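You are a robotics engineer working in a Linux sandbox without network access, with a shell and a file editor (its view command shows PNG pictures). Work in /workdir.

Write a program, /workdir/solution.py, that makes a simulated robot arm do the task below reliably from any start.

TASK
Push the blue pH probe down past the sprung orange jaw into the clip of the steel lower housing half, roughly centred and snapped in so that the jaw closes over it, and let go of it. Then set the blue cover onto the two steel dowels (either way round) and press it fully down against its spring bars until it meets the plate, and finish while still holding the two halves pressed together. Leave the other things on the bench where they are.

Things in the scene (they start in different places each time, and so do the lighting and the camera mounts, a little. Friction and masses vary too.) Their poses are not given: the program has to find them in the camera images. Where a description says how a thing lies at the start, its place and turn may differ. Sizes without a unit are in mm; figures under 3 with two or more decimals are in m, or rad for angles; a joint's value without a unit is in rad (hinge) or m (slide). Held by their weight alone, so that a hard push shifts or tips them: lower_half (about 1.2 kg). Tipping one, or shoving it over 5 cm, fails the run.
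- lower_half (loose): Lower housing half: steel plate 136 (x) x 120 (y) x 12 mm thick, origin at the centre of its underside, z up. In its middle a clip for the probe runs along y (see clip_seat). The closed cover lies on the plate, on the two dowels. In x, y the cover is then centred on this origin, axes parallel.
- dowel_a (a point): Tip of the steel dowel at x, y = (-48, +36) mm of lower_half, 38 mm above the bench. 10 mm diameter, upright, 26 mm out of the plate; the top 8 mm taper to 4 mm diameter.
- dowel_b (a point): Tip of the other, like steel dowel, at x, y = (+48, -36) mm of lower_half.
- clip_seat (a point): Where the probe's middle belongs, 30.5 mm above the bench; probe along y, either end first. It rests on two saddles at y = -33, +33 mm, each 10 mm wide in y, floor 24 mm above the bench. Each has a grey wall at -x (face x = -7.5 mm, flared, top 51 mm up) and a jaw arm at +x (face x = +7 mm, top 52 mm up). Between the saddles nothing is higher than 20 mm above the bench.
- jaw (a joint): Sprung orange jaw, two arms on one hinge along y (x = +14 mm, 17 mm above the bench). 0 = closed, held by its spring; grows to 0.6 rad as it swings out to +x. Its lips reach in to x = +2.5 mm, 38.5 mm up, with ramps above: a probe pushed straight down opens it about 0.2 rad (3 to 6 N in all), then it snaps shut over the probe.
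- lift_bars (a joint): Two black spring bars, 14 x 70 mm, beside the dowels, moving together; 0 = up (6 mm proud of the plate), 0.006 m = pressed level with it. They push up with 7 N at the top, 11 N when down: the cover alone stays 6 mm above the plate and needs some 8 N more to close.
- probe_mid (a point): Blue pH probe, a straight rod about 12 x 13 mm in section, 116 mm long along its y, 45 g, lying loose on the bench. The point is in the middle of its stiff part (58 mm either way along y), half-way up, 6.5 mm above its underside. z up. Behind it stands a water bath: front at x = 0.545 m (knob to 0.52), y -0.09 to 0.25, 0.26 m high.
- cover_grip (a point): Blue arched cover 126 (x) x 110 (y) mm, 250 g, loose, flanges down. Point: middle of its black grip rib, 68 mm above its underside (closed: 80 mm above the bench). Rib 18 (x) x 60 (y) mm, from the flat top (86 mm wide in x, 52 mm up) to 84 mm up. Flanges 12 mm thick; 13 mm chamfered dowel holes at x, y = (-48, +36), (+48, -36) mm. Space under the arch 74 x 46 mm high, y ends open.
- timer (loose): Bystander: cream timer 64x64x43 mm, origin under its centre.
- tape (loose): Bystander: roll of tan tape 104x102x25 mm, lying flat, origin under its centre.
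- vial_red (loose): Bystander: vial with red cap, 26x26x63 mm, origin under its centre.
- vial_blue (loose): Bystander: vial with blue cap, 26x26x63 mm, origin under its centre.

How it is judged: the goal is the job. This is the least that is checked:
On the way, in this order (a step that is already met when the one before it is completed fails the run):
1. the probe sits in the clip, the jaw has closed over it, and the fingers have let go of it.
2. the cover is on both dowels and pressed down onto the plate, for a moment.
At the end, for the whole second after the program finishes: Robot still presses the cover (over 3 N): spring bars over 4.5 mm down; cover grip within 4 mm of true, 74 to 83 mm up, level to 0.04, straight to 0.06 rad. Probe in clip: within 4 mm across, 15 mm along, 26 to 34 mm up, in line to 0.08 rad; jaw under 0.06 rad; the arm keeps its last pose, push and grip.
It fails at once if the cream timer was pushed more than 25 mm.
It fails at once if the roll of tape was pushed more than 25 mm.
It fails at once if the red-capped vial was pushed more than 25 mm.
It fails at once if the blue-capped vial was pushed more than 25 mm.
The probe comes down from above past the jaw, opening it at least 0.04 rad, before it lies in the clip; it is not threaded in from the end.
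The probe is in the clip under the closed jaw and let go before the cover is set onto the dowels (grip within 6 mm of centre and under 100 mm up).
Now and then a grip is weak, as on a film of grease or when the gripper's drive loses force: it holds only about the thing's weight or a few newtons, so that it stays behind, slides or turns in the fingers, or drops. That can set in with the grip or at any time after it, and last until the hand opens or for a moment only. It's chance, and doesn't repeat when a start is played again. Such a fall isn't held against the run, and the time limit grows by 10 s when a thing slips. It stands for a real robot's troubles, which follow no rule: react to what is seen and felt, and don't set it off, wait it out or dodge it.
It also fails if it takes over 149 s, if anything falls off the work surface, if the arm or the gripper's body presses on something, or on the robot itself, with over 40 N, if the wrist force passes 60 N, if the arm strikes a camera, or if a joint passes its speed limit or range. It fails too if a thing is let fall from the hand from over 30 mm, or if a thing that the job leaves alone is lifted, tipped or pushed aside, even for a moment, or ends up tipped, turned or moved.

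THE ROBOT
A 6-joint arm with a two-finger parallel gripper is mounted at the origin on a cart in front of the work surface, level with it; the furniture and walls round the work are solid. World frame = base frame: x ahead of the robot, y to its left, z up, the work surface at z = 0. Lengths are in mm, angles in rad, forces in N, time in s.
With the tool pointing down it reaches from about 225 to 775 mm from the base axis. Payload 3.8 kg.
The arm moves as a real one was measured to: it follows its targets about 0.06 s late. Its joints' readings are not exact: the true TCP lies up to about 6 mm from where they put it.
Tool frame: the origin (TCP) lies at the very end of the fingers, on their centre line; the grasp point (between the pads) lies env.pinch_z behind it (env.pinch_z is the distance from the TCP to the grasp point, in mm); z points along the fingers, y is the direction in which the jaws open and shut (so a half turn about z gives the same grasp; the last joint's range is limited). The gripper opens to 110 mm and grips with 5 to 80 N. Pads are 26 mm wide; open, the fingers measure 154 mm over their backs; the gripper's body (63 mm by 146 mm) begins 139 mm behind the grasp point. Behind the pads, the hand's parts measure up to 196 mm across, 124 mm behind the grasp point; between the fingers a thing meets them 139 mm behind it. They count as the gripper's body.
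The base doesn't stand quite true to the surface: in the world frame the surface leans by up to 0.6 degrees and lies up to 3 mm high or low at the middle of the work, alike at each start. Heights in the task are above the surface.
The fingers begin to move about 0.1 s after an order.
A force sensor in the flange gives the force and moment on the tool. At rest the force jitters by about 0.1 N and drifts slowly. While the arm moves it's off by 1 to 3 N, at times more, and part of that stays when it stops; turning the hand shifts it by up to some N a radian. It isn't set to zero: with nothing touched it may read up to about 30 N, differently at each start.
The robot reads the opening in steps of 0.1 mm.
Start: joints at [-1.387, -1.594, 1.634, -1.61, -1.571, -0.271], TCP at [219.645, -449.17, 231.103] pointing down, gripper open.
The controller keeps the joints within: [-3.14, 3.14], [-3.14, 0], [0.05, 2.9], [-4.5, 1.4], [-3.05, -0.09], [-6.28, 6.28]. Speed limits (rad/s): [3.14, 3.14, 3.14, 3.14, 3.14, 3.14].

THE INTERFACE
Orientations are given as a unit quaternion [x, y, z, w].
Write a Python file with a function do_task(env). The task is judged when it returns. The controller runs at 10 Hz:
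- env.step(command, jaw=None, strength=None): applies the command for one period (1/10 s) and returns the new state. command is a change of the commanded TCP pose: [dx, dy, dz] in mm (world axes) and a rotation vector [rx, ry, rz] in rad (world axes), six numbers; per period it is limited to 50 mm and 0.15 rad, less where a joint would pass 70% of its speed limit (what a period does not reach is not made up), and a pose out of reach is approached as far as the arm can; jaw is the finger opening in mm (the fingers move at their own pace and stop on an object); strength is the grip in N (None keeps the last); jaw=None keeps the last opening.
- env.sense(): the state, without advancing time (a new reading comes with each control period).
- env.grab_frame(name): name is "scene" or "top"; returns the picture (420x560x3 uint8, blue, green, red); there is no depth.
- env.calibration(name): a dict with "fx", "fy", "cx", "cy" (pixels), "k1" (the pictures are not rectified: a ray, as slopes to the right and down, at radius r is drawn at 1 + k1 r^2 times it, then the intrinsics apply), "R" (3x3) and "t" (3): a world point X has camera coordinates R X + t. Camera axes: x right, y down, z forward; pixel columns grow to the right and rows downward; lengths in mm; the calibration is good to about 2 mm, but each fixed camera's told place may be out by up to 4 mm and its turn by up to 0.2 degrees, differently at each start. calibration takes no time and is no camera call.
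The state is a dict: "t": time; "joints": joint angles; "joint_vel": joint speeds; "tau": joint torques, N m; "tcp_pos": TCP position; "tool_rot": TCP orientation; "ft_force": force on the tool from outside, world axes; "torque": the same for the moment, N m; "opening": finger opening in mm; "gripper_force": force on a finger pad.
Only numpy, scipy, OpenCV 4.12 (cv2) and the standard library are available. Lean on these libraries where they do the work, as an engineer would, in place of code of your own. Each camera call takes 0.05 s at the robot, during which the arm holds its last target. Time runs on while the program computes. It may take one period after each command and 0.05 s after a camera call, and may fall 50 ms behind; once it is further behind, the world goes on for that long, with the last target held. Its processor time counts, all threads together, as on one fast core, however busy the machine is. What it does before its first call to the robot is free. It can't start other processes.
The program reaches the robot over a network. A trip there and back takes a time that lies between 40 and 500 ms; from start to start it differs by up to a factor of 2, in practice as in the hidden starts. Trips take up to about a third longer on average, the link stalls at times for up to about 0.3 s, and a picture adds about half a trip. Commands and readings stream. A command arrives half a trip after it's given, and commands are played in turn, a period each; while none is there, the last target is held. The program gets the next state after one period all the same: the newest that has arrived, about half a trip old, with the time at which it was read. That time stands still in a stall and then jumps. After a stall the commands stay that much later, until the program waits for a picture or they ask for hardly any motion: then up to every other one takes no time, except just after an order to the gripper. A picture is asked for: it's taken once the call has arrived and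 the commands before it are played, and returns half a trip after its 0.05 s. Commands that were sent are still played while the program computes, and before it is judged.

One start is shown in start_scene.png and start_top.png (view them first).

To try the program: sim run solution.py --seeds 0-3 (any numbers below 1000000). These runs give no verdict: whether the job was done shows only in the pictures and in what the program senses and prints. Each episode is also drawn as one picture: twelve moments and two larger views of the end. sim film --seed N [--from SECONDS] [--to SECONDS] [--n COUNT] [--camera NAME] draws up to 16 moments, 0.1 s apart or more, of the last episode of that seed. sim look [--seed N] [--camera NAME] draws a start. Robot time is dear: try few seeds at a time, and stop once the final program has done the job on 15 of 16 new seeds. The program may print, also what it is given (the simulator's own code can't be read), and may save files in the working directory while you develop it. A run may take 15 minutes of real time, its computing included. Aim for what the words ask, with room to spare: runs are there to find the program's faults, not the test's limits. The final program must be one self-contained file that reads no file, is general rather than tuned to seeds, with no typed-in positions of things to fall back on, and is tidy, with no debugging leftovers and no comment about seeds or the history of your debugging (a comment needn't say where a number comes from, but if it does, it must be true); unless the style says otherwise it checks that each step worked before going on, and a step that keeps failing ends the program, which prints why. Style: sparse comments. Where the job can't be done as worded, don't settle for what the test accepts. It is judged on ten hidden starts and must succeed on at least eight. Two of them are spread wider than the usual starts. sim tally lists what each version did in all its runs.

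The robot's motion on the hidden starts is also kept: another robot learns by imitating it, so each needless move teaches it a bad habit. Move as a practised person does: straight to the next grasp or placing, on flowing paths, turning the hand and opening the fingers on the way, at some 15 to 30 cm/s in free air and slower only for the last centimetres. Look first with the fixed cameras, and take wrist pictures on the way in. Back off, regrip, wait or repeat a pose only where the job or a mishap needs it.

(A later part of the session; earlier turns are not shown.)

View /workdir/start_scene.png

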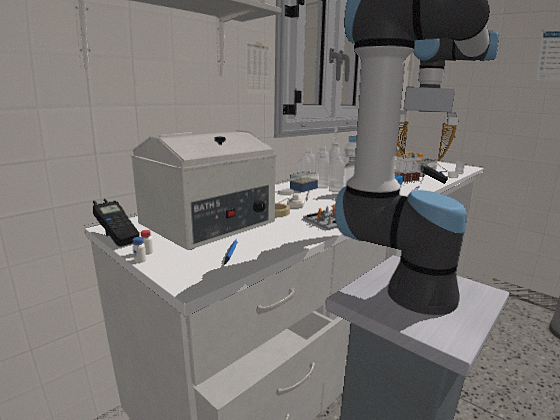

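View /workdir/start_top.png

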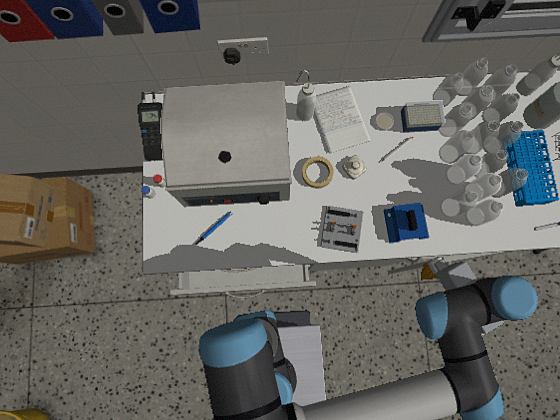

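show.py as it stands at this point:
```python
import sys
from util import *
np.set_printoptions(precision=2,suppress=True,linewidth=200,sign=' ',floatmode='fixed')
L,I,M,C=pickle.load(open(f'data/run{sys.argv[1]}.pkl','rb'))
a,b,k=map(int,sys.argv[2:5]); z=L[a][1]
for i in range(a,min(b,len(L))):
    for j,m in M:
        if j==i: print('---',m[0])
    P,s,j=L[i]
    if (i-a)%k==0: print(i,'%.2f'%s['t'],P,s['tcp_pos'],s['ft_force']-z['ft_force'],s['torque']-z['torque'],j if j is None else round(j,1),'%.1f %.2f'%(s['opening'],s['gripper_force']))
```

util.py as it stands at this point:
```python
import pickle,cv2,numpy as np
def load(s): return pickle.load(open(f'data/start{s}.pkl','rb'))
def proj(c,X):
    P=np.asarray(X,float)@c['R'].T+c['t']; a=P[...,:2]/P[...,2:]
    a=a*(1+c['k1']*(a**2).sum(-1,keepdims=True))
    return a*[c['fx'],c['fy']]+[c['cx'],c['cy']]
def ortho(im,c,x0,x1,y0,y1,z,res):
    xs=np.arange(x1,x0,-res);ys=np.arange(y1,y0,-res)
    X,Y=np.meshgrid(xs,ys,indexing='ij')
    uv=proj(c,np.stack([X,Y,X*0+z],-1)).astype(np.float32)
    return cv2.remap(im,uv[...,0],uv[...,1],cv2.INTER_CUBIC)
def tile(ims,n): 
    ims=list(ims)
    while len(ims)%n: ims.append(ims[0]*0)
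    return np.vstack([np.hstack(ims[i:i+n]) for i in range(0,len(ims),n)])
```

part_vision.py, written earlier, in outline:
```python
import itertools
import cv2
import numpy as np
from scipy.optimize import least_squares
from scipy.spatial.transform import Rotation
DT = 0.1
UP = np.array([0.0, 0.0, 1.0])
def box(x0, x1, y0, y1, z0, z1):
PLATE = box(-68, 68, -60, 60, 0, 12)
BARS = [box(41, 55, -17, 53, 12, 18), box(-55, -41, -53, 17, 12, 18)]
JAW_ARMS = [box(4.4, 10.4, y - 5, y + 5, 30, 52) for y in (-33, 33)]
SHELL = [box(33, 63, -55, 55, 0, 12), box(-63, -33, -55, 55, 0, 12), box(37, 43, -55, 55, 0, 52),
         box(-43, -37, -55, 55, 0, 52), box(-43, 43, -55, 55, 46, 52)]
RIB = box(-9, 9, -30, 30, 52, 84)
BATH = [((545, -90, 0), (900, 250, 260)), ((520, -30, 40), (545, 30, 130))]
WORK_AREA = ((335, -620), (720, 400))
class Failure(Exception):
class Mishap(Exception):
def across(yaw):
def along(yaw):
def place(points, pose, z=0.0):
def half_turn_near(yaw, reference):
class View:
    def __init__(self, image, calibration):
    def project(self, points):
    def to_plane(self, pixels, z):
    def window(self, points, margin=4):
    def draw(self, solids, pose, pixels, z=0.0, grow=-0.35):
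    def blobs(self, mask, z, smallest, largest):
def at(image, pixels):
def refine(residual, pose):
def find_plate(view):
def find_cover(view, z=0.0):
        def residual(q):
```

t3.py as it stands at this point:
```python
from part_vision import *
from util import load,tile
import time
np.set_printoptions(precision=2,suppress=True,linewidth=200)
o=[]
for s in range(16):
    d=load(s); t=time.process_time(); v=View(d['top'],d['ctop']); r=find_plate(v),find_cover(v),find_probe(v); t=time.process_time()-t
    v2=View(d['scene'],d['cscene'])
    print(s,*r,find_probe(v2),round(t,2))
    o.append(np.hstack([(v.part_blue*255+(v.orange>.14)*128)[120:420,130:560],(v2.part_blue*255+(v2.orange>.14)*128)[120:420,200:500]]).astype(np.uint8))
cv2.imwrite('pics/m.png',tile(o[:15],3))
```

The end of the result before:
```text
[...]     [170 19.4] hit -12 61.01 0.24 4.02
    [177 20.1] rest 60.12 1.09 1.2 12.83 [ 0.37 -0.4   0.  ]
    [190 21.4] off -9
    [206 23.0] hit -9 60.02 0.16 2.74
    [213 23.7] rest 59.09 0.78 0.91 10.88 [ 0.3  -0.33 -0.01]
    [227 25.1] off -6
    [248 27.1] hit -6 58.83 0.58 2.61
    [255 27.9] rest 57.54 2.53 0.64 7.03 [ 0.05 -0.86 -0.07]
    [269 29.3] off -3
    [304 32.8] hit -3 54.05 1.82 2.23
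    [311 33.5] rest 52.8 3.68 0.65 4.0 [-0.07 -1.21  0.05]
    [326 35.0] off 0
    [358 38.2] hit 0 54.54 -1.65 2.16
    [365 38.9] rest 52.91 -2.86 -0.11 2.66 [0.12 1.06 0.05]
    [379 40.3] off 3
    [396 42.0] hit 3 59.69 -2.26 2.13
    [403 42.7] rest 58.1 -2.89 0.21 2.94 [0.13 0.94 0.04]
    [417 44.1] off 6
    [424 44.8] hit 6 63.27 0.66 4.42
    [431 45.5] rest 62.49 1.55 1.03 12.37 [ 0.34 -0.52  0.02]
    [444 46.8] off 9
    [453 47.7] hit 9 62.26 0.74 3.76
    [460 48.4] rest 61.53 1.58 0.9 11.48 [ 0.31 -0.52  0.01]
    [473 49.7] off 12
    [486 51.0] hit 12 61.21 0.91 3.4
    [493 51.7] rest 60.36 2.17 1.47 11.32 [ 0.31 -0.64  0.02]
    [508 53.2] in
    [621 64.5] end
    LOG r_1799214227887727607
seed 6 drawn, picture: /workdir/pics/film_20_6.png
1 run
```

```bash
cd /workdir; python3 show.py 6 68 145 2; python3 show.py 6 508 635 3; cat > crops.py <<'E'
import sys
from util import *
o=[]
for sd in sys.argv[1:]:
  L,I,M,C=pickle.load(open(f'data/run{sd}.pkl','rb'))
  pl=M[0][1][0] if not isinstance(M[0][1][0],str) else M[0][1][1]
  for k,(n,im,i,s) in enumerate(I):
    if k==0: continue
    P=s['tcp_pos'] if s['tcp_pos'][2]<80 else np.r_[pl[:2],30]
    u=proj(C[n],P); a=u.round().astype(int); z=cv2.resize(im[a[1]-40:a[1]+30,a[0]-40:a[0]+40],None,fx=6,fy=6,interpolation=0)
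    cv2.drawMarker(z,tuple(((u-a+40.5)*6).astype(int)),(0,255,0),0,10); cv2.putText(z,f'{sd}:{i}',(5,20),0,.7,(0,0,255),2); o.append(z)
cv2.imwrite('pics/m.png',tile(o,4))
E
python3 crops.py 6
```

View /workdir/pics/m.png

```text
68 7.97 [ 516.68  240.28   11.60] [ 516.68  240.28   13.19] [ 0.00  0.00  0.00] [ 0.00  0.00  0.00] None 28.0 0.00
70 8.17 [ 516.68  240.28   10.85] [ 516.68  240.29   12.52] [ 0.12  0.10 -0.02] [ 0.01 -0.01 -0.01] None 28.0 0.00
72 8.37 [ 516.68  240.28   10.12] [ 516.67  240.28   11.79] [ 0.09 -0.05 -0.16] [ 0.01 -0.01  0.00] None 28.0 0.00
74 8.57 [ 516.68  240.28    9.40] [ 516.74  240.29   11.16] [-0.42  0.27  1.41] [-0.05 -0.02 -0.02] None 28.0 0.79
--- touched
76 8.78 [ 516.68  240.28   11.80] [ 516.91  240.33   10.75] [-2.87 -0.55  6.66] [-0.29  0.20 -0.12] None 28.0 3.15
78 8.98 [ 516.68  240.28   11.80] [ 517.11  240.37   10.38] [-6.40 -0.78 12.65] [-0.63  0.57 -0.26] None 28.0 6.22
80 9.18 [ 516.68  240.28   11.80] [ 516.99  240.35   10.83] [-2.89 -0.80  5.03] [-0.32  0.36 -0.15] None 28.0 2.73
82 9.37 [ 516.68  240.28   11.80] [ 516.71  240.31   11.88] [ 0.37 -0.45 -0.53] [ 0.01  0.01 -0.02] None 28.0 0.00
84 9.59 [ 516.68  240.28   11.80] [ 516.68  240.29   11.81] [ 0.23 -0.42 -0.38] [ 0.01  0.01 -0.01] None 28.0 0.00
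--- close
86 9.79 [ 516.68  240.28   11.41] [ 516.68  240.29   11.81] [ 0.24 -0.88 -0.48] [ 0.02  0.01 -0.02] 26.0 28.0 0.00
88 9.90 [ 516.68  240.28   11.02] [ 516.68  240.29   11.81] [ 0.20 -0.31 -0.43] [ 0.02 -0.00 -0.02] 24.0 28.0 0.00
90 10.19 [ 516.68  240.28   10.63] [ 516.68  240.29   11.51] [ 0.22 -0.51 -0.07] [ 0.01 -0.00 -0.02] 22.0 27.0 0.00
92 10.35 [ 516.68  240.28   10.24] [ 516.73  240.28   11.25] [ 0.28 -0.31 -0.10] [-0.03 -0.15 -0.02] 20.0 25.3 0.23
94 10.48 [ 516.68  240.28    9.85] [ 516.85  240.28   11.12] [ 0.69 -0.37  1.00] [-0.07 -0.32 -0.02] 18.0 24.1 0.46
96 10.79 [ 516.68  240.28    9.46] [ 516.97  240.28   10.70] [ 0.67 -0.58  2.08] [-0.12 -0.54 -0.02] 16.0 21.2 0.79
98 10.97 [ 516.68  240.28    9.08] [ 516.96  240.29   10.33] [ 0.56 -0.61  1.92] [-0.11 -0.51 -0.03] 14.0 19.3 0.77
100 11.16 [ 516.68  240.28    8.69] [ 516.92  240.29    9.94] [ 0.59 -0.37  1.87] [-0.08 -0.47 -0.02] 12.0 17.4 0.71
102 11.38 [ 516.68  240.28    8.49] [ 516.94  240.29    9.52] [ 0.72 -0.32  2.04] [-0.10 -0.50 -0.02] 0 15.2 0.74
104 11.57 [ 516.68  240.28    8.49] [ 517.25  240.27    9.49] [ 1.22 -1.18  4.13] [-0.30 -0.94 -0.07] 0 13.4 3.26
106 11.68 [ 516.68  240.28    8.49] [ 517.36  240.26    9.43] [-0.21 -1.16  6.61] [-0.48 -0.77 -0.15] 0 12.4 10.83
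108 11.94 [ 516.68  240.28    8.49] [ 517.40  240.25    9.41] [-1.49 -1.45  8.36] [-0.60 -0.61 -0.22] 0 11.8 19.06
110 12.11 [ 516.68  240.28    8.49] [ 517.40  240.25    9.41] [-1.39 -1.29  8.05] [-0.61 -0.61 -0.22] 0 11.8 19.06
--- gripped
112 12.93 [ 515.78  240.46   10.99] [ 517.40  240.25    9.41] [-1.48 -1.52  8.13] [-0.61 -0.62 -0.22] None 11.8 19.06
114 13.17 [ 508.62  241.89   30.95] [ 517.40  240.25    9.41] [-1.17 -1.62  8.14] [-0.60 -0.62 -0.22] None 11.8 19.06
116 13.38 [ 498.19  240.41   57.23] [ 516.81  240.37    9.99] [ 0.76 -0.25  0.20] [-0.01 -0.24 -0.00] None 11.5 18.47
118 13.54 [ 487.68  230.28   76.92] [ 512.95  240.87   17.96] [ 0.45 -0.07 -2.75] [ 0.02  0.10 -0.02] None 11.5 18.37
120 13.77 [ 477.42  211.41   89.10] [ 502.48  241.80   47.13] [ 0.42  0.70 -0.18] [ 0.08  0.05  0.01] None 11.5 18.37
122 13.93 [ 467.02  182.82   93.99] [ 493.72  237.00   66.42] [ 0.03  0.64 -1.46] [ 0.14  0.08  0.04] None 11.5 18.37
124 14.18 [ 452.55  136.56   97.21] [ 481.34  219.33   85.24] [ 0.86  0.91 -0.47] [ 0.09  0.04  0.03] None 11.5 18.37
126 14.35 [ 442.67   85.05   99.41] [ 472.41  198.39   92.30] [ 0.35  0.76 -0.19] [ 0.17  0.03  0.07] None 11.5 18.37
128 14.57 [ 440.00   31.98  100.00] [ 458.78  157.12   95.75] [ 0.49  0.65 -1.00] [ 0.14  0.08  0.04] None 11.5 18.37
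130 14.59 [440.00 -23.07 100.00] [ 456.92  150.91   96.18] [ 0.96  0.79 -0.61] [ 0.06  0.05  0.02] None 11.5 18.37
132 14.97 [440.00 -77.82 100.00] [ 440.96   58.94  100.21] [ 0.39 -2.68 -0.61] [-0.54 -0.28 -0.16] None 11.5 18.37
134 15.18 [ 442.83 -122.36  100.00] [ 440.12   25.02   99.88] [-0.06  1.12 -2.08] [ 0.07 -0.30 -0.01] None 11.5 18.37
136 15.34 [ 452.55 -150.56  100.00] [440.20 -21.19 100.04] [-0.24 -0.09 -1.36] [-0.01 -0.49 -0.03] None 11.5 18.37
138 15.58 [ 464.81 -163.51   93.13] [440.52 -86.23 100.05] [-0.26  0.90 -3.17] [-0.03 -0.78 -0.06] None 11.5 18.37
140 15.77 [ 468.81 -167.65   73.45] [ 443.70 -125.18   99.98] [-0.48 -0.97 -3.05] [-0.08 -0.83 -0.06] None 11.5 18.37
142 15.93 [ 468.94 -167.78   66.00] [ 451.18 -147.76   99.95] [-1.46 -0.69 -2.93] [-0.19 -0.79 -0.07] None 11.5 18.37
--- over
144 16.91 [ 464.23 -167.38   64.00] [ 468.90 -167.76   65.96] [-0.08  0.73 -2.57] [ 0.01 -0.88 -0.06] None 11.5 18.37
--- in
508 53.29 [ 468.87 -167.78   63.50] [ 468.90 -167.76   63.96] [ 0.00  0.00  0.00] [ 0.00  0.00  0.00] None 11.4 18.47
511 53.63 [ 468.86 -167.77   62.00] [ 468.90 -167.76   63.96] [ 0.17  0.18  0.10] [ 0.00 -0.00  0.01] None 11.4 18.47
514 53.92 [ 468.91 -167.78   61.68] [ 468.86 -167.75   62.84] [ 0.16 -0.33  0.02] [-0.01 -0.01  0.00] None 11.4 18.47
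517 54.23 [ 468.86 -167.77   60.18] [ 468.86 -167.75   61.92] [-0.02  0.11  0.34] [-0.00 -0.01  0.02] None 11.4 18.47
520 54.52 [ 468.85 -167.77   59.66] [ 468.83 -167.76   60.98] [-0.24  0.11  0.24] [-0.01 -0.01  0.01] None 11.4 18.47
523 54.83 [ 468.82 -167.77   58.16] [ 468.81 -167.75   59.86] [ 0.01 -0.21  0.41] [-0.02 -0.01  0.00] None 11.4 18.47
526 55.13 [ 468.80 -167.77   57.42] [ 468.78 -167.75   58.91] [ 0.02 -0.24  0.74] [-0.02 -0.01 -0.00] None 11.4 18.47
529 55.34 [ 468.80 -167.77   56.25] [ 468.78 -167.75   57.97] [-0.07 -0.47  0.66] [-0.02 -0.01 -0.00] None 11.4 18.47
532 55.67 [ 468.75 -167.76   55.14] [ 468.75 -167.75   56.97] [ 0.04 -0.47  0.44] [-0.03 -0.02 -0.01] None 11.4 18.47
535 56.00 [ 468.71 -167.76   54.11] [ 468.74 -167.75   55.89] [-0.39  0.13  0.75] [-0.02  0.02 -0.00] None 11.4 18.48
538 56.29 [ 468.58 -167.75   53.09] [ 468.67 -167.75   54.91] [-0.95 -0.21  1.69] [ 0.02  0.23  0.02] None 11.4 18.56
541 56.62 [ 468.33 -167.73   52.24] [ 468.42 -167.76   53.72] [-3.14  0.34  3.55] [ 0.12  0.99  0.03] None 11.4 18.83
544 56.92 [ 467.93 -167.69   50.92] [ 468.24 -167.73   52.76] [-3.08  0.31  2.72] [ 0.11  1.01  0.05] None 11.4 18.79
547 57.22 [ 467.66 -167.67   50.04] [ 467.84 -167.70   51.62] [-2.82  0.35  3.01] [ 0.13  0.82  0.06] None 11.4 18.82
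550 57.54 [ 467.69 -167.67   49.01] [ 467.89 -167.76   50.76] [-1.34  0.32  4.48] [ 0.11  0.41  0.08] None 11.4 18.94
553 57.81 [ 467.94 -167.70   48.27] [ 467.98 -167.84   50.01] [ 0.76  0.24  6.49] [ 0.14 -0.22  0.07] None 11.4 19.21
556 58.10 [ 468.27 -167.72   47.51] [ 468.30 -167.89   49.28] [ 1.11  0.32  7.50] [ 0.16 -0.36  0.07] None 11.4 19.25
559 58.40 [ 468.66 -167.76   46.75] [ 468.64 -167.97   48.56] [ 1.13  0.36  8.00] [ 0.09 -0.36  0.08] None 11.4 19.24
562 58.69 [ 468.99 -167.79   46.01] [ 468.98 -168.03   47.90] [ 0.29  0.01  8.69] [ 0.10 -0.24  0.06] None 11.4 19.32
565 59.04 [ 469.15 -167.80   45.52] [ 469.39 -168.12   47.24] [-0.97  0.85 11.92] [ 0.28  0.26  0.07] None 11.4 19.99
568 59.32 [ 469.54 -167.83   44.41] [ 469.44 -168.05   46.25] [ 0.64 -0.64  4.64] [-0.18 -0.35  0.07] None 11.2 18.64
571 59.62 [ 469.50 -167.83   43.78] [ 469.56 -168.01   45.40] [-0.75 -0.29  4.04] [-0.08  0.19  0.06] None 11.2 18.56
574 59.89 [ 469.51 -167.83   42.60] [ 469.60 -167.96   44.45] [-0.88 -0.16  4.22] [-0.00  0.33  0.07] None 11.1 18.51
577 60.24 [ 469.47 -167.83   41.89] [ 469.56 -167.94   43.43] [-0.80  0.04  4.06] [-0.01  0.25  0.06] None 11.1 18.51
580 60.52 [ 469.49 -167.83   40.80] [ 469.56 -167.93   42.57] [-0.85  0.07  3.70] [ 0.04  0.29  0.07] None 11.1 18.50
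583 60.83 [ 469.47 -167.83   39.92] [ 469.55 -167.93   41.55] [-1.16  0.06  4.32] [ 0.02  0.30  0.07] None 11.1 18.49
586 61.12 [ 469.46 -167.83   38.85] [ 469.49 -167.88   40.60] [-0.82 -0.16  2.56] [ 0.01  0.21  0.09] None 10.9 18.62
589 61.44 [ 469.31 -167.81   37.89] [ 469.41 -167.86   39.48] [-1.52 -0.04  3.23] [ 0.10  0.36  0.09] None 10.8 18.75
592 61.73 [ 469.67 -167.84   36.98] [ 469.35 -167.77   38.41] [ 0.27 -0.06 -1.72] [-0.13 -0.28  0.06] None 10.7 18.96
595 61.93 [ 469.27 -167.81   35.76] [ 469.29 -167.78   37.73] [-0.08  0.16  1.11] [ 0.04 -0.03  0.06] None 10.7 19.02
598 62.34 [ 469.26 -167.81   34.98] [ 469.32 -167.85   36.47] [-1.66  0.25  2.35] [ 0.07  0.29  0.05] None 10.7 19.02
601 62.63 [ 469.09 -167.79   33.94] [ 469.34 -167.86   35.81] [-3.03  2.24  9.96] [ 0.67  1.00  0.07] None 10.7 19.35
604 62.90 [ 468.84 -167.77   33.21] [ 469.32 -167.96   35.03] [-4.97  2.46 13.98] [ 0.84  1.58  0.07] None 10.5 19.70
607 63.23 [ 469.04 -167.79   32.64] [ 469.32 -168.05   34.47] [-4.09  2.14 15.49] [ 0.76  1.23  0.06] None 10.4 19.88
610 63.48 [ 468.87 -167.77   32.01] [ 469.29 -168.11   33.93] [-3.07  1.43 14.76] [ 0.57  0.97  0.05] None 10.4 19.93
613 63.82 [ 468.87 -167.77   31.63] [ 469.44 -168.16   33.40] [-4.39  1.83 18.43] [ 0.78  1.39  0.05] None 10.2 20.03
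616 64.13 [ 468.87 -167.77   31.63] [ 469.50 -168.23   32.94] [-5.30  2.51 21.20] [ 0.88  1.72  0.08] None 10.2 19.99
619 64.42 [ 468.87 -167.77   31.63] [ 469.47 -168.27   32.84] [-5.73  2.48 22.66] [ 0.92  1.82  0.07] None 10.2 20.00
--- end
622 65.39 [ 468.87 -167.77   31.63] [ 469.47 -168.27   32.84] [-5.72  2.70 22.79] [ 0.92  1.82  0.07] 24 10.2 20.00
625 65.71 [ 468.87 -167.77   31.63] [ 469.28 -168.07   32.43] [-0.14 -0.41  0.55] [-0.01 -0.03 -0.00] 24 16.5 0.00
628 66.02 [ 468.87 -167.77   31.63] [ 468.86 -167.77   31.64] [-0.02 -0.56  0.93] [-0.02 -0.00 -0.01] 24 23.9 0.00
631 66.95 [ 468.85 -167.72   55.02] [ 468.86 -167.77   31.64] [-0.33 -0.45  1.00] [-0.03 -0.00 -0.01] None 23.9 0.00
634 67.28 [ 466.69 -159.32   88.92] [ 468.71 -167.68   39.58] [-0.18 -0.22 -0.00] [-0.01 -0.03 -0.00] None 23.9 0.00
```

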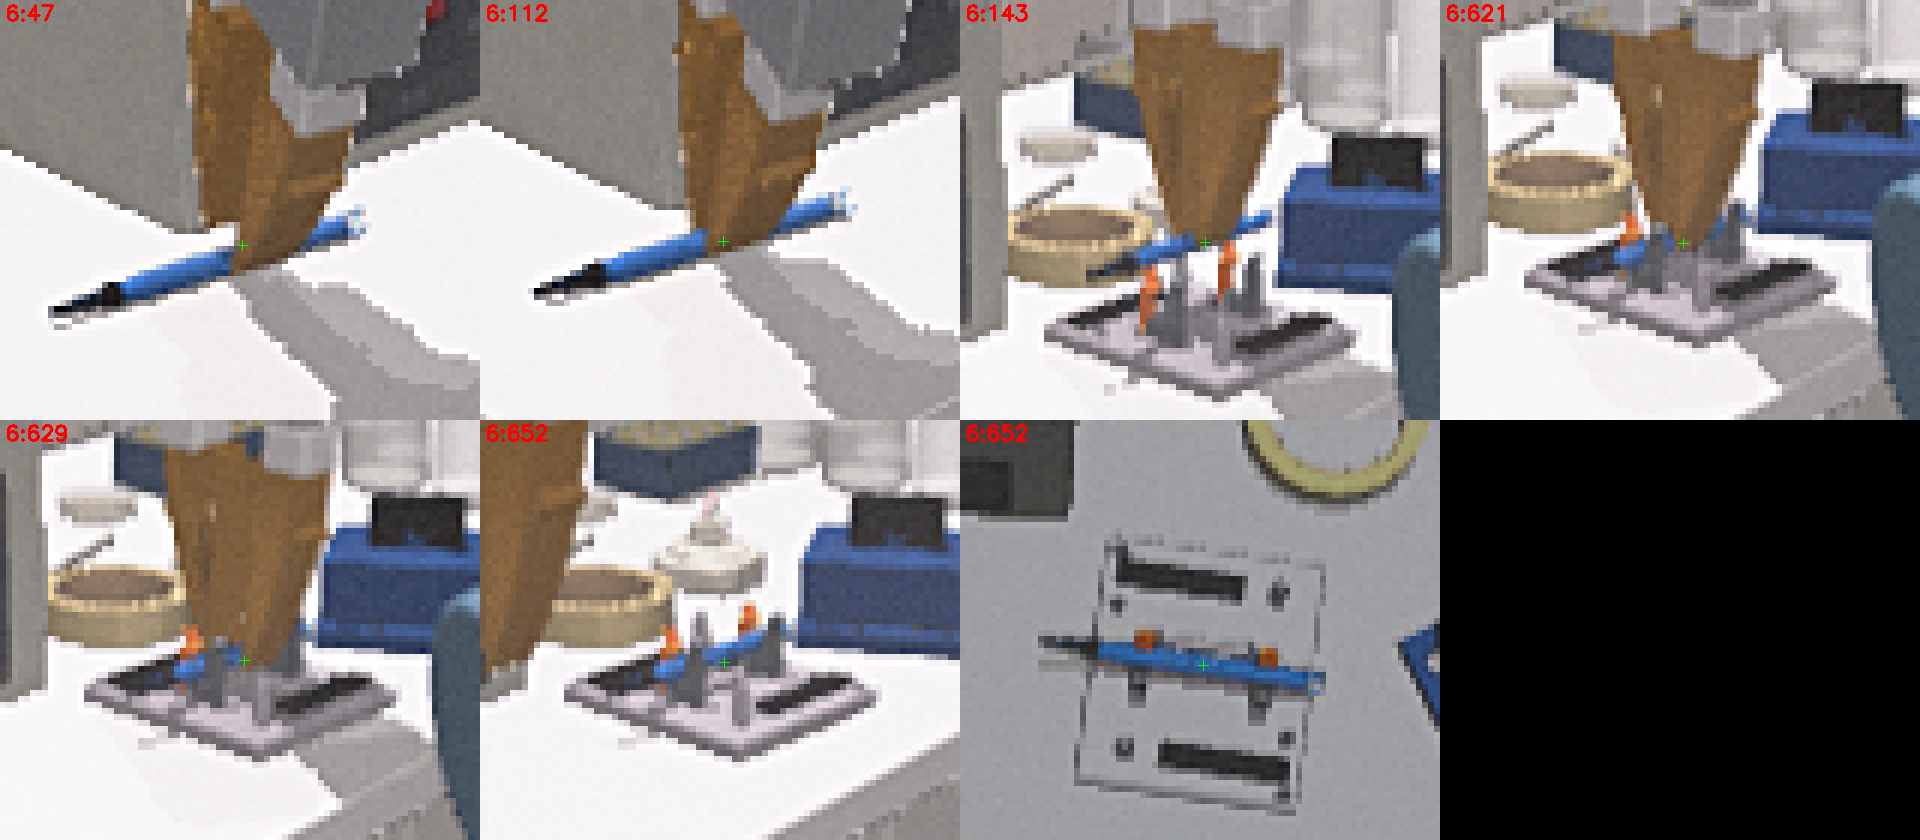

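```bash
cd /workdir; cat > t4.py <<'E'
from part_vision import *
from util import load,tile,ortho
np.set_printoptions(precision=1,suppress=True,linewidth=200)
E=[]
for s in range(16):
    d=load(s); v=View(d['top'],d['ctop'])
    red=v.orange*(v.orange>.15)
    out=[]
    for c,z,r in (((549,95,62),62,14),((668,-408,5),5,16)):
        P=v.to_plane(v.project(np.array([c])),z)[0]; px=v.window(P+np.array([[-r,-2*r,0],[r,2*r,0]]),1); w=at(red,px)
        out+=list(v.to_plane(np.average(px,0,w+1e-9),z)[0,:2])
    # wrist cap at the start pose
    P=np.array([219.6,-449.2,700]); px=v.window(P+np.array([[-70,-70,0],[70,70,0]]),0); m=at(v.blue,px)>.12
    out+=list(v.to_plane(px[m].mean(0),700)[0,:2])+[m.sum()]
    E.append(out)
E=np.array(E); np.save('data/lm.npy',E-E.mean(0)); print(E.mean(0)); print(np.c_[range(16),E-E.mean(0)]); print(E.std(0))
E
python3 t4.py
```

```text
[ 546.6  104.1  665.  -410.6  220.3 -402.3 1597.9]
[[   0.     3.2   -0.9    2.5   -1.3    3.     1.6   45.1]
 [   1.    -3.3    3.3   -2.8    4.5   -0.1    3.   -40.9]
 [   2.     3.7    0.5    3.9   -0.     1.9   -1.2  -30.9]
 [   3.    -0.7   -3.5    1.9   -5.1    2.7   -3.7   27.1]
 [   4.    -4.8   -0.9   -6.4   -0.2   -1.4    4.2   97.1]
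 [   5.    -1.1   -1.8   -2.2   -0.5   -1.9    1.   -65.9]
 [   6.     1.    -0.8    2.5   -2.9    0.6   -5.2  -27.9]
 [   7.     1.4   -0.2    3.1    0.2    2.2    1.6    0.1]
 [   8.    -0.5   -2.6   -1.3   -1.3   -2.1   -0.6  -79.9]
 [   9.     5.9    0.2    4.7    0.4    2.    -1.7 -110.9]
 [  10.     0.4   -0.1   -0.8    1.9    0.3    0.7  -56.9]
 [  11.    -5.5   -2.3   -6.2   -1.1   -4.2    0.4  109.1]
 [  12.     0.5    1.5   -0.7    0.7   -2.4    0.1  -86.9]
 [  13.     2.2    0.7    2.3   -1.4    1.8   -1.2   93.1]
 [  14.    -1.7    4.3    0.     4.2   -1.8    2.3   70.1]
 [  15.    -0.6    2.6   -0.5    2.1   -0.7   -1.1   59.1]]
[ 2.9  2.1  3.2  2.4  2.1  2.3 70. ]
```

```bash
cd /workdir; cat > t5.py <<'E'
from part_vision import *
from util import load,tile,ortho,pickle
np.set_printoptions(precision=1,suppress=True,linewidth=200)
L,I,C=pickle.load(open('data/exp1.pkl','rb'))
items=[(k,v[0],C['top'],v[2]['tcp_pos']) for k,v in I.items()]
for s in (2,4,5,6,11,13): d=load(s); items.append((s,d['top'],d['ctop'],np.array([219.6,-449.2,231.1])))
o=[]
for k,im,c,P in items:
    v=View(im,c); H=480
    Q=P+UP*H; px=v.window(Q+box(-62,62,-62,62,0,0),0)
    m=np.zeros(v.blue.shape,np.uint8); m[px[:,1],px[:,0]]=at(v.blue,px)>.12
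    n,l,st,ce=cv2.connectedComponentsWithStats(m); i=1+st[1:,4].argmax()
    print(k,P,[ (v.to_plane(ce[i],P[2]+h)[0]-P)[:2] for h in (440,460,480)],st[i,4],np.median(v.blue[l==i]).round(2))
    o.append(np.hstack([ortho(im,c,P[0]-80,P[0]+80,P[1]-80,P[1]+80,P[2]+460,.5),cv2.cvtColor(ortho(np.clip(v.blue*600,0,255).astype(np.uint8),c,P[0]-80,P[0]+80,P[1]-80,P[1]+80,P[2]+460,.5),8)]))
cv2.imwrite('pics/m.png',tile(o,3))
E
python3 t5.py
```

View /workdir/pics/m.png

```text
hover [425. 208.  25.] [array([ -9.6, -19.4]), array([-13.3, -24.8]), array([-17. , -30.3])] 827 0.21
touch [425.5 208.1   4.2] [array([-10.3, -19.3]), array([-13.9, -24.6]), array([-17.5, -29.9])] 800 0.21
grip [425.  208.    6.1] [array([ -9.6, -19.5]), array([-13.2, -24.8]), array([-16.8, -30.1])] 802 0.21
lift [425.  208.   76.1] [array([-10. , -19.8]), array([-13.8, -25.5]), array([-17.7, -31.2])] 916 0.21
clip [ 488.8 -264.4   68.1] [array([-21.6, -10. ]), array([-26.7,  -5. ]), array([-31.7,  -0.1])] 1472 0.23
in [ 489.3 -264.7   42.5] [array([-20.6, -12.5]), array([-25.5,  -7.6]), array([-30.4,  -2.8])] 1463 0.23
out [ 488.8 -264.4  142.1] [array([-21.9,   3.4]), array([-27.4,   8.5]), array([-32.9,  13.5])] 1278 0.22
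cov [ 568.6 -442.3   63.1] [array([-18.7,  24.3]), array([-25.6,  32.5]), array([-32.5,  40.6])] 814 0.22
covlift [ 568.5 -442.2  132.8] [array([-20.2,  24.3]), array([-27.7,  33.2]), array([-35.1,  42. ])] 852 0.22
covhover [ 488.7 -264.3  110.9] [array([-17.6,  13.1]), array([-23. ,  17.7]), array([-28.4,  22.4])] 946 0.22
end [ 489.9 -265.2   73.9] [array([-18.5,  14.1]), array([-23.7,  18.6]), array([-28.9,  23. ])] 886 0.22
2 [ 219.6 -449.2  231.1] [array([ 0.4, 25.7]), array([ 1.2, 36. ]), array([ 1.9, 46.2])] 1293 0.22
4 [ 219.6 -449.2  231.1] [array([-4.1, 30. ]), array([-2.7, 40.7]), array([-1.3, 51.4])] 1369 0.21
5 [ 219.6 -449.2  231.1] [array([-3.2, 27.8]), array([-2.6, 38.2]), array([-2. , 48.5])] 1272 0.17
6 [ 219.6 -449.2  231.1] [array([-0.2, 22.2]), array([ 0.5, 32.2]), array([ 1.3, 42.2])] 1307 0.24
11 [ 219.6 -449.2  231.1] [array([-5.6, 25.6]), array([-4.8, 36.4]), array([-4.1, 47.3])] 1347 0.26
13 [ 219.6 -449.2  231.1] [array([-0.1, 25.4]), array([ 1.1, 35.8]), array([ 2.4, 46.1])] 1389 0.25
Traceback (most recent call last):
  File "/workdir/t5.py", line 15, in <module>
    cv2.imwrite('pics/m.png',tile(o,3))
                             ~~~~^^^^^
  File "/workdir/util.py", line 15, in tile
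    return np.vstack([np.hstack(ims[i:i+n]) for i in range(0,len(ims),n)])
                      ~~~~~~~~~^^^^^^^^^^^^
ValueError: all the input array dimensions except for the concatenation axis must match exactly, but along dimension 0, the array at index 0 has size 320 and the array at index 2 has size 321
```

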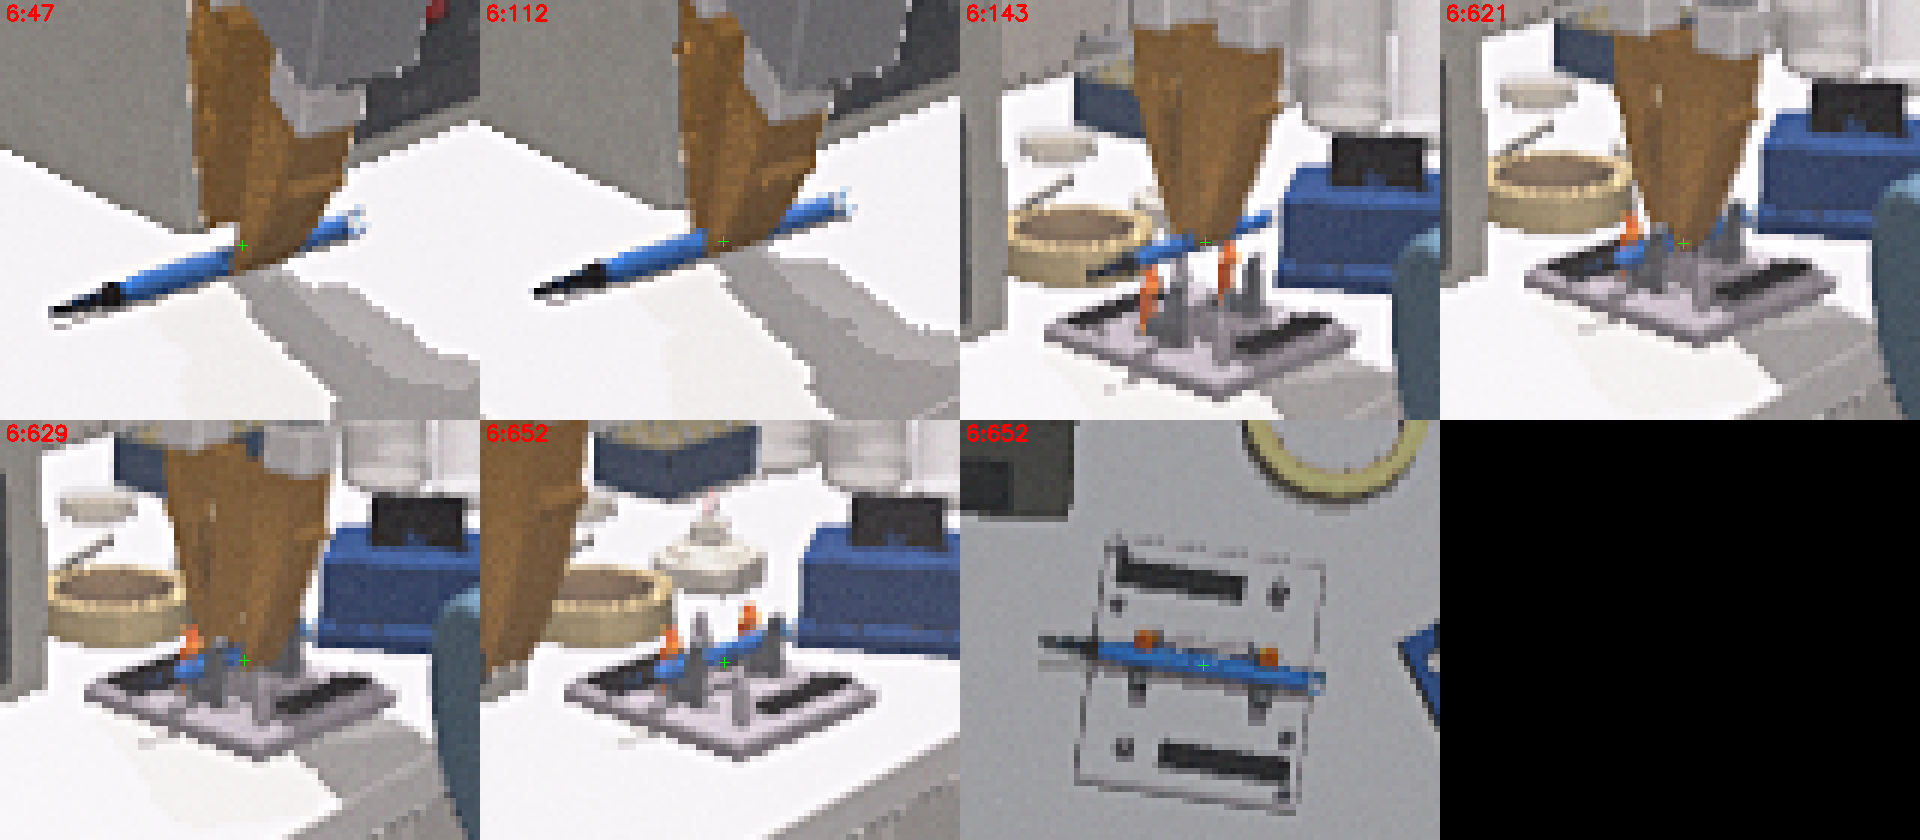

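```bash
cd /workdir; cat > t5.py <<'E'
from part_vision import *
from util import load,tile,ortho,pickle
np.set_printoptions(precision=2,suppress=True,linewidth=200)
L,I,C=pickle.load(open('data/exp1.pkl','rb'))
items=[(k,v[0],C['top'],v[2]['tcp_pos']) for k,v in I.items()]
for s in (2,5,6,11): d=load(s); items.append((s,d['top'],d['ctop'],np.array([219.6,-449.2,231.1])))
o=[]
for k,im,c,P in items:
    v=View(im,c); P=P.round()
    o.append(np.hstack([ortho(im,c,P[0]-64,P[0]+64,P[1]-64,P[1]+64,P[2]+385,.4)[:320,:320]]))
    cv2.circle(o[-1],(160,160),100,(0,0,255))
cv2.imwrite('pics/m.png',tile(o,5))
for s in range(16):
    d=load(s); im=d['top']; v=View(im,d['ctop'])
    px=v.window(np.array([219.6,-449.2,616])+box(-22,22,-22,22,0,0),0); co=find_cover(v); p2=v.window(place(box(-35,-20,-20,20,52,52),co),0); pr=find_probe(v); p3=v.project(place([[0,y,6.5] for y in range(-40,40,3)],pr)).round().astype(int)
    print(s,*[(np.median(at(im,p),0),np.percentile(at(v.blue,p),[5,50,95])) for p in (px,p2,p3)])
E
python3 t5.py | sed 's/array//g'
```

View /workdir/pics/m.png

```text
0 (([140., 118.,  81.]), ([0.24, 0.25, 0.27])) (([115.5,  65. ,  27. ]), ([0.49, 0.53, 0.61])) (([145.,  80.,  20.]), ([0.6 , 0.65, 0.73]))
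1 (([133., 119.,  84.]), ([0.24, 0.25, 0.27])) (([113.,  66.,  29.]), ([-0.01,  0.53,  0.6 ])) (([138.,  81.,  22.]), ([0.61, 0.66, 0.71]))
2 (([146., 125.,  87.]), ([0.21, 0.22, 0.24])) (([102.,  55.,  23.]), ([-0.08,  0.48,  0.59])) (([156.,  87.,  20.]), ([0.61, 0.66, 0.71]))
3 (([146., 122.,  84.]), ([0.23, 0.25, 0.27])) (([118. ,  63.5,  26. ]), ([0.49, 0.54, 0.61])) (([160.,  85.,  19.]), ([0.62, 0.66, 0.78]))
4 (([182., 155., 106.]), ([0.2 , 0.21, 0.23])) (([154.,  89.,  34.]), ([0.43, 0.53, 0.58])) (([194., 109.,  26.]), ([0.57, 0.66, 0.71]))
5 (([179., 157., 112.]), ([0.16, 0.17, 0.18])) (([150.,  84.,  35.]), ([0.46, 0.51, 0.55])) (([184., 107.,  27.]), ([0.58, 0.64, 0.69]))
6 (([157., 131.,  90.]), ([0.22, 0.24, 0.25])) (([118. ,  73. ,  49.5]), ([-0.03,  0.34,  0.39])) (([161.,  93.,  39.]), ([0.48, 0.54, 0.56]))
7 (([144., 121.,  82.]), ([0.22, 0.24, 0.25])) (([122.,  67.,  27.]), ([-0.01,  0.54,  0.63])) (([151.,  82.,  19.]), ([0.62, 0.67, 0.74]))
8 (([170., 153., 111.]), ([0.13, 0.14, 0.15])) (([123.,  73.,  30.]), ([-0.08,  0.48,  0.54])) (([186., 111.,  31.]), ([0.53, 0.6 , 0.66]))
9 (([166., 141.,  97.]), ([0.21, 0.23, 0.24])) (([128. ,  70.5,  26. ]), ([-0.01,  0.53,  0.61])) (([177.,  99.,  25.]), ([0.59, 0.65, 0.7 ]))
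10 (([150., 130.,  94.]), ([0.23, 0.24, 0.26])) (([133.,  78.,  41.]), ([-0.01,  0.48,  0.52])) (([162.,  99.,  51.]), ([0.44, 0.48, 0.52]))
11 (([138., 116.,  79.]), ([0.24, 0.26, 0.27])) (([67., 37., 16.]), ([0.35, 0.51, 0.62])) (([138.,  77.,  20.]), ([0.62, 0.67, 0.73]))
12 (([168., 141.,  97.]), ([0.22, 0.24, 0.25])) (([131.5,  75. ,  30. ]), ([0.5 , 0.53, 0.59])) (([172.,  94.,  20.]), ([0.62, 0.69, 0.74]))
13 (([145., 122.,  84.]), ([0.23, 0.24, 0.26])) (([113.,  70.,  45.]), ([0.21, 0.38, 0.41])) (([148.,  86.,  43.]), ([0.47, 0.48, 0.51]))
14 (([150., 129.,  92.]), ([0.24, 0.25, 0.26])) (([112.,  64.,  27.]), ([-0.08,  0.51,  0.6 ])) (([146.,  82.,  19.]), ([0.61, 0.68, 0.74]))
15 (([183., 164., 117.]), ([0.18, 0.19, 0.21])) (([145.,  91.,  58.]), ([-0.01,  0.36,  0.4 ])) (([193., 124.,  59.]), ([0.43, 0.47, 0.5 ]))
```

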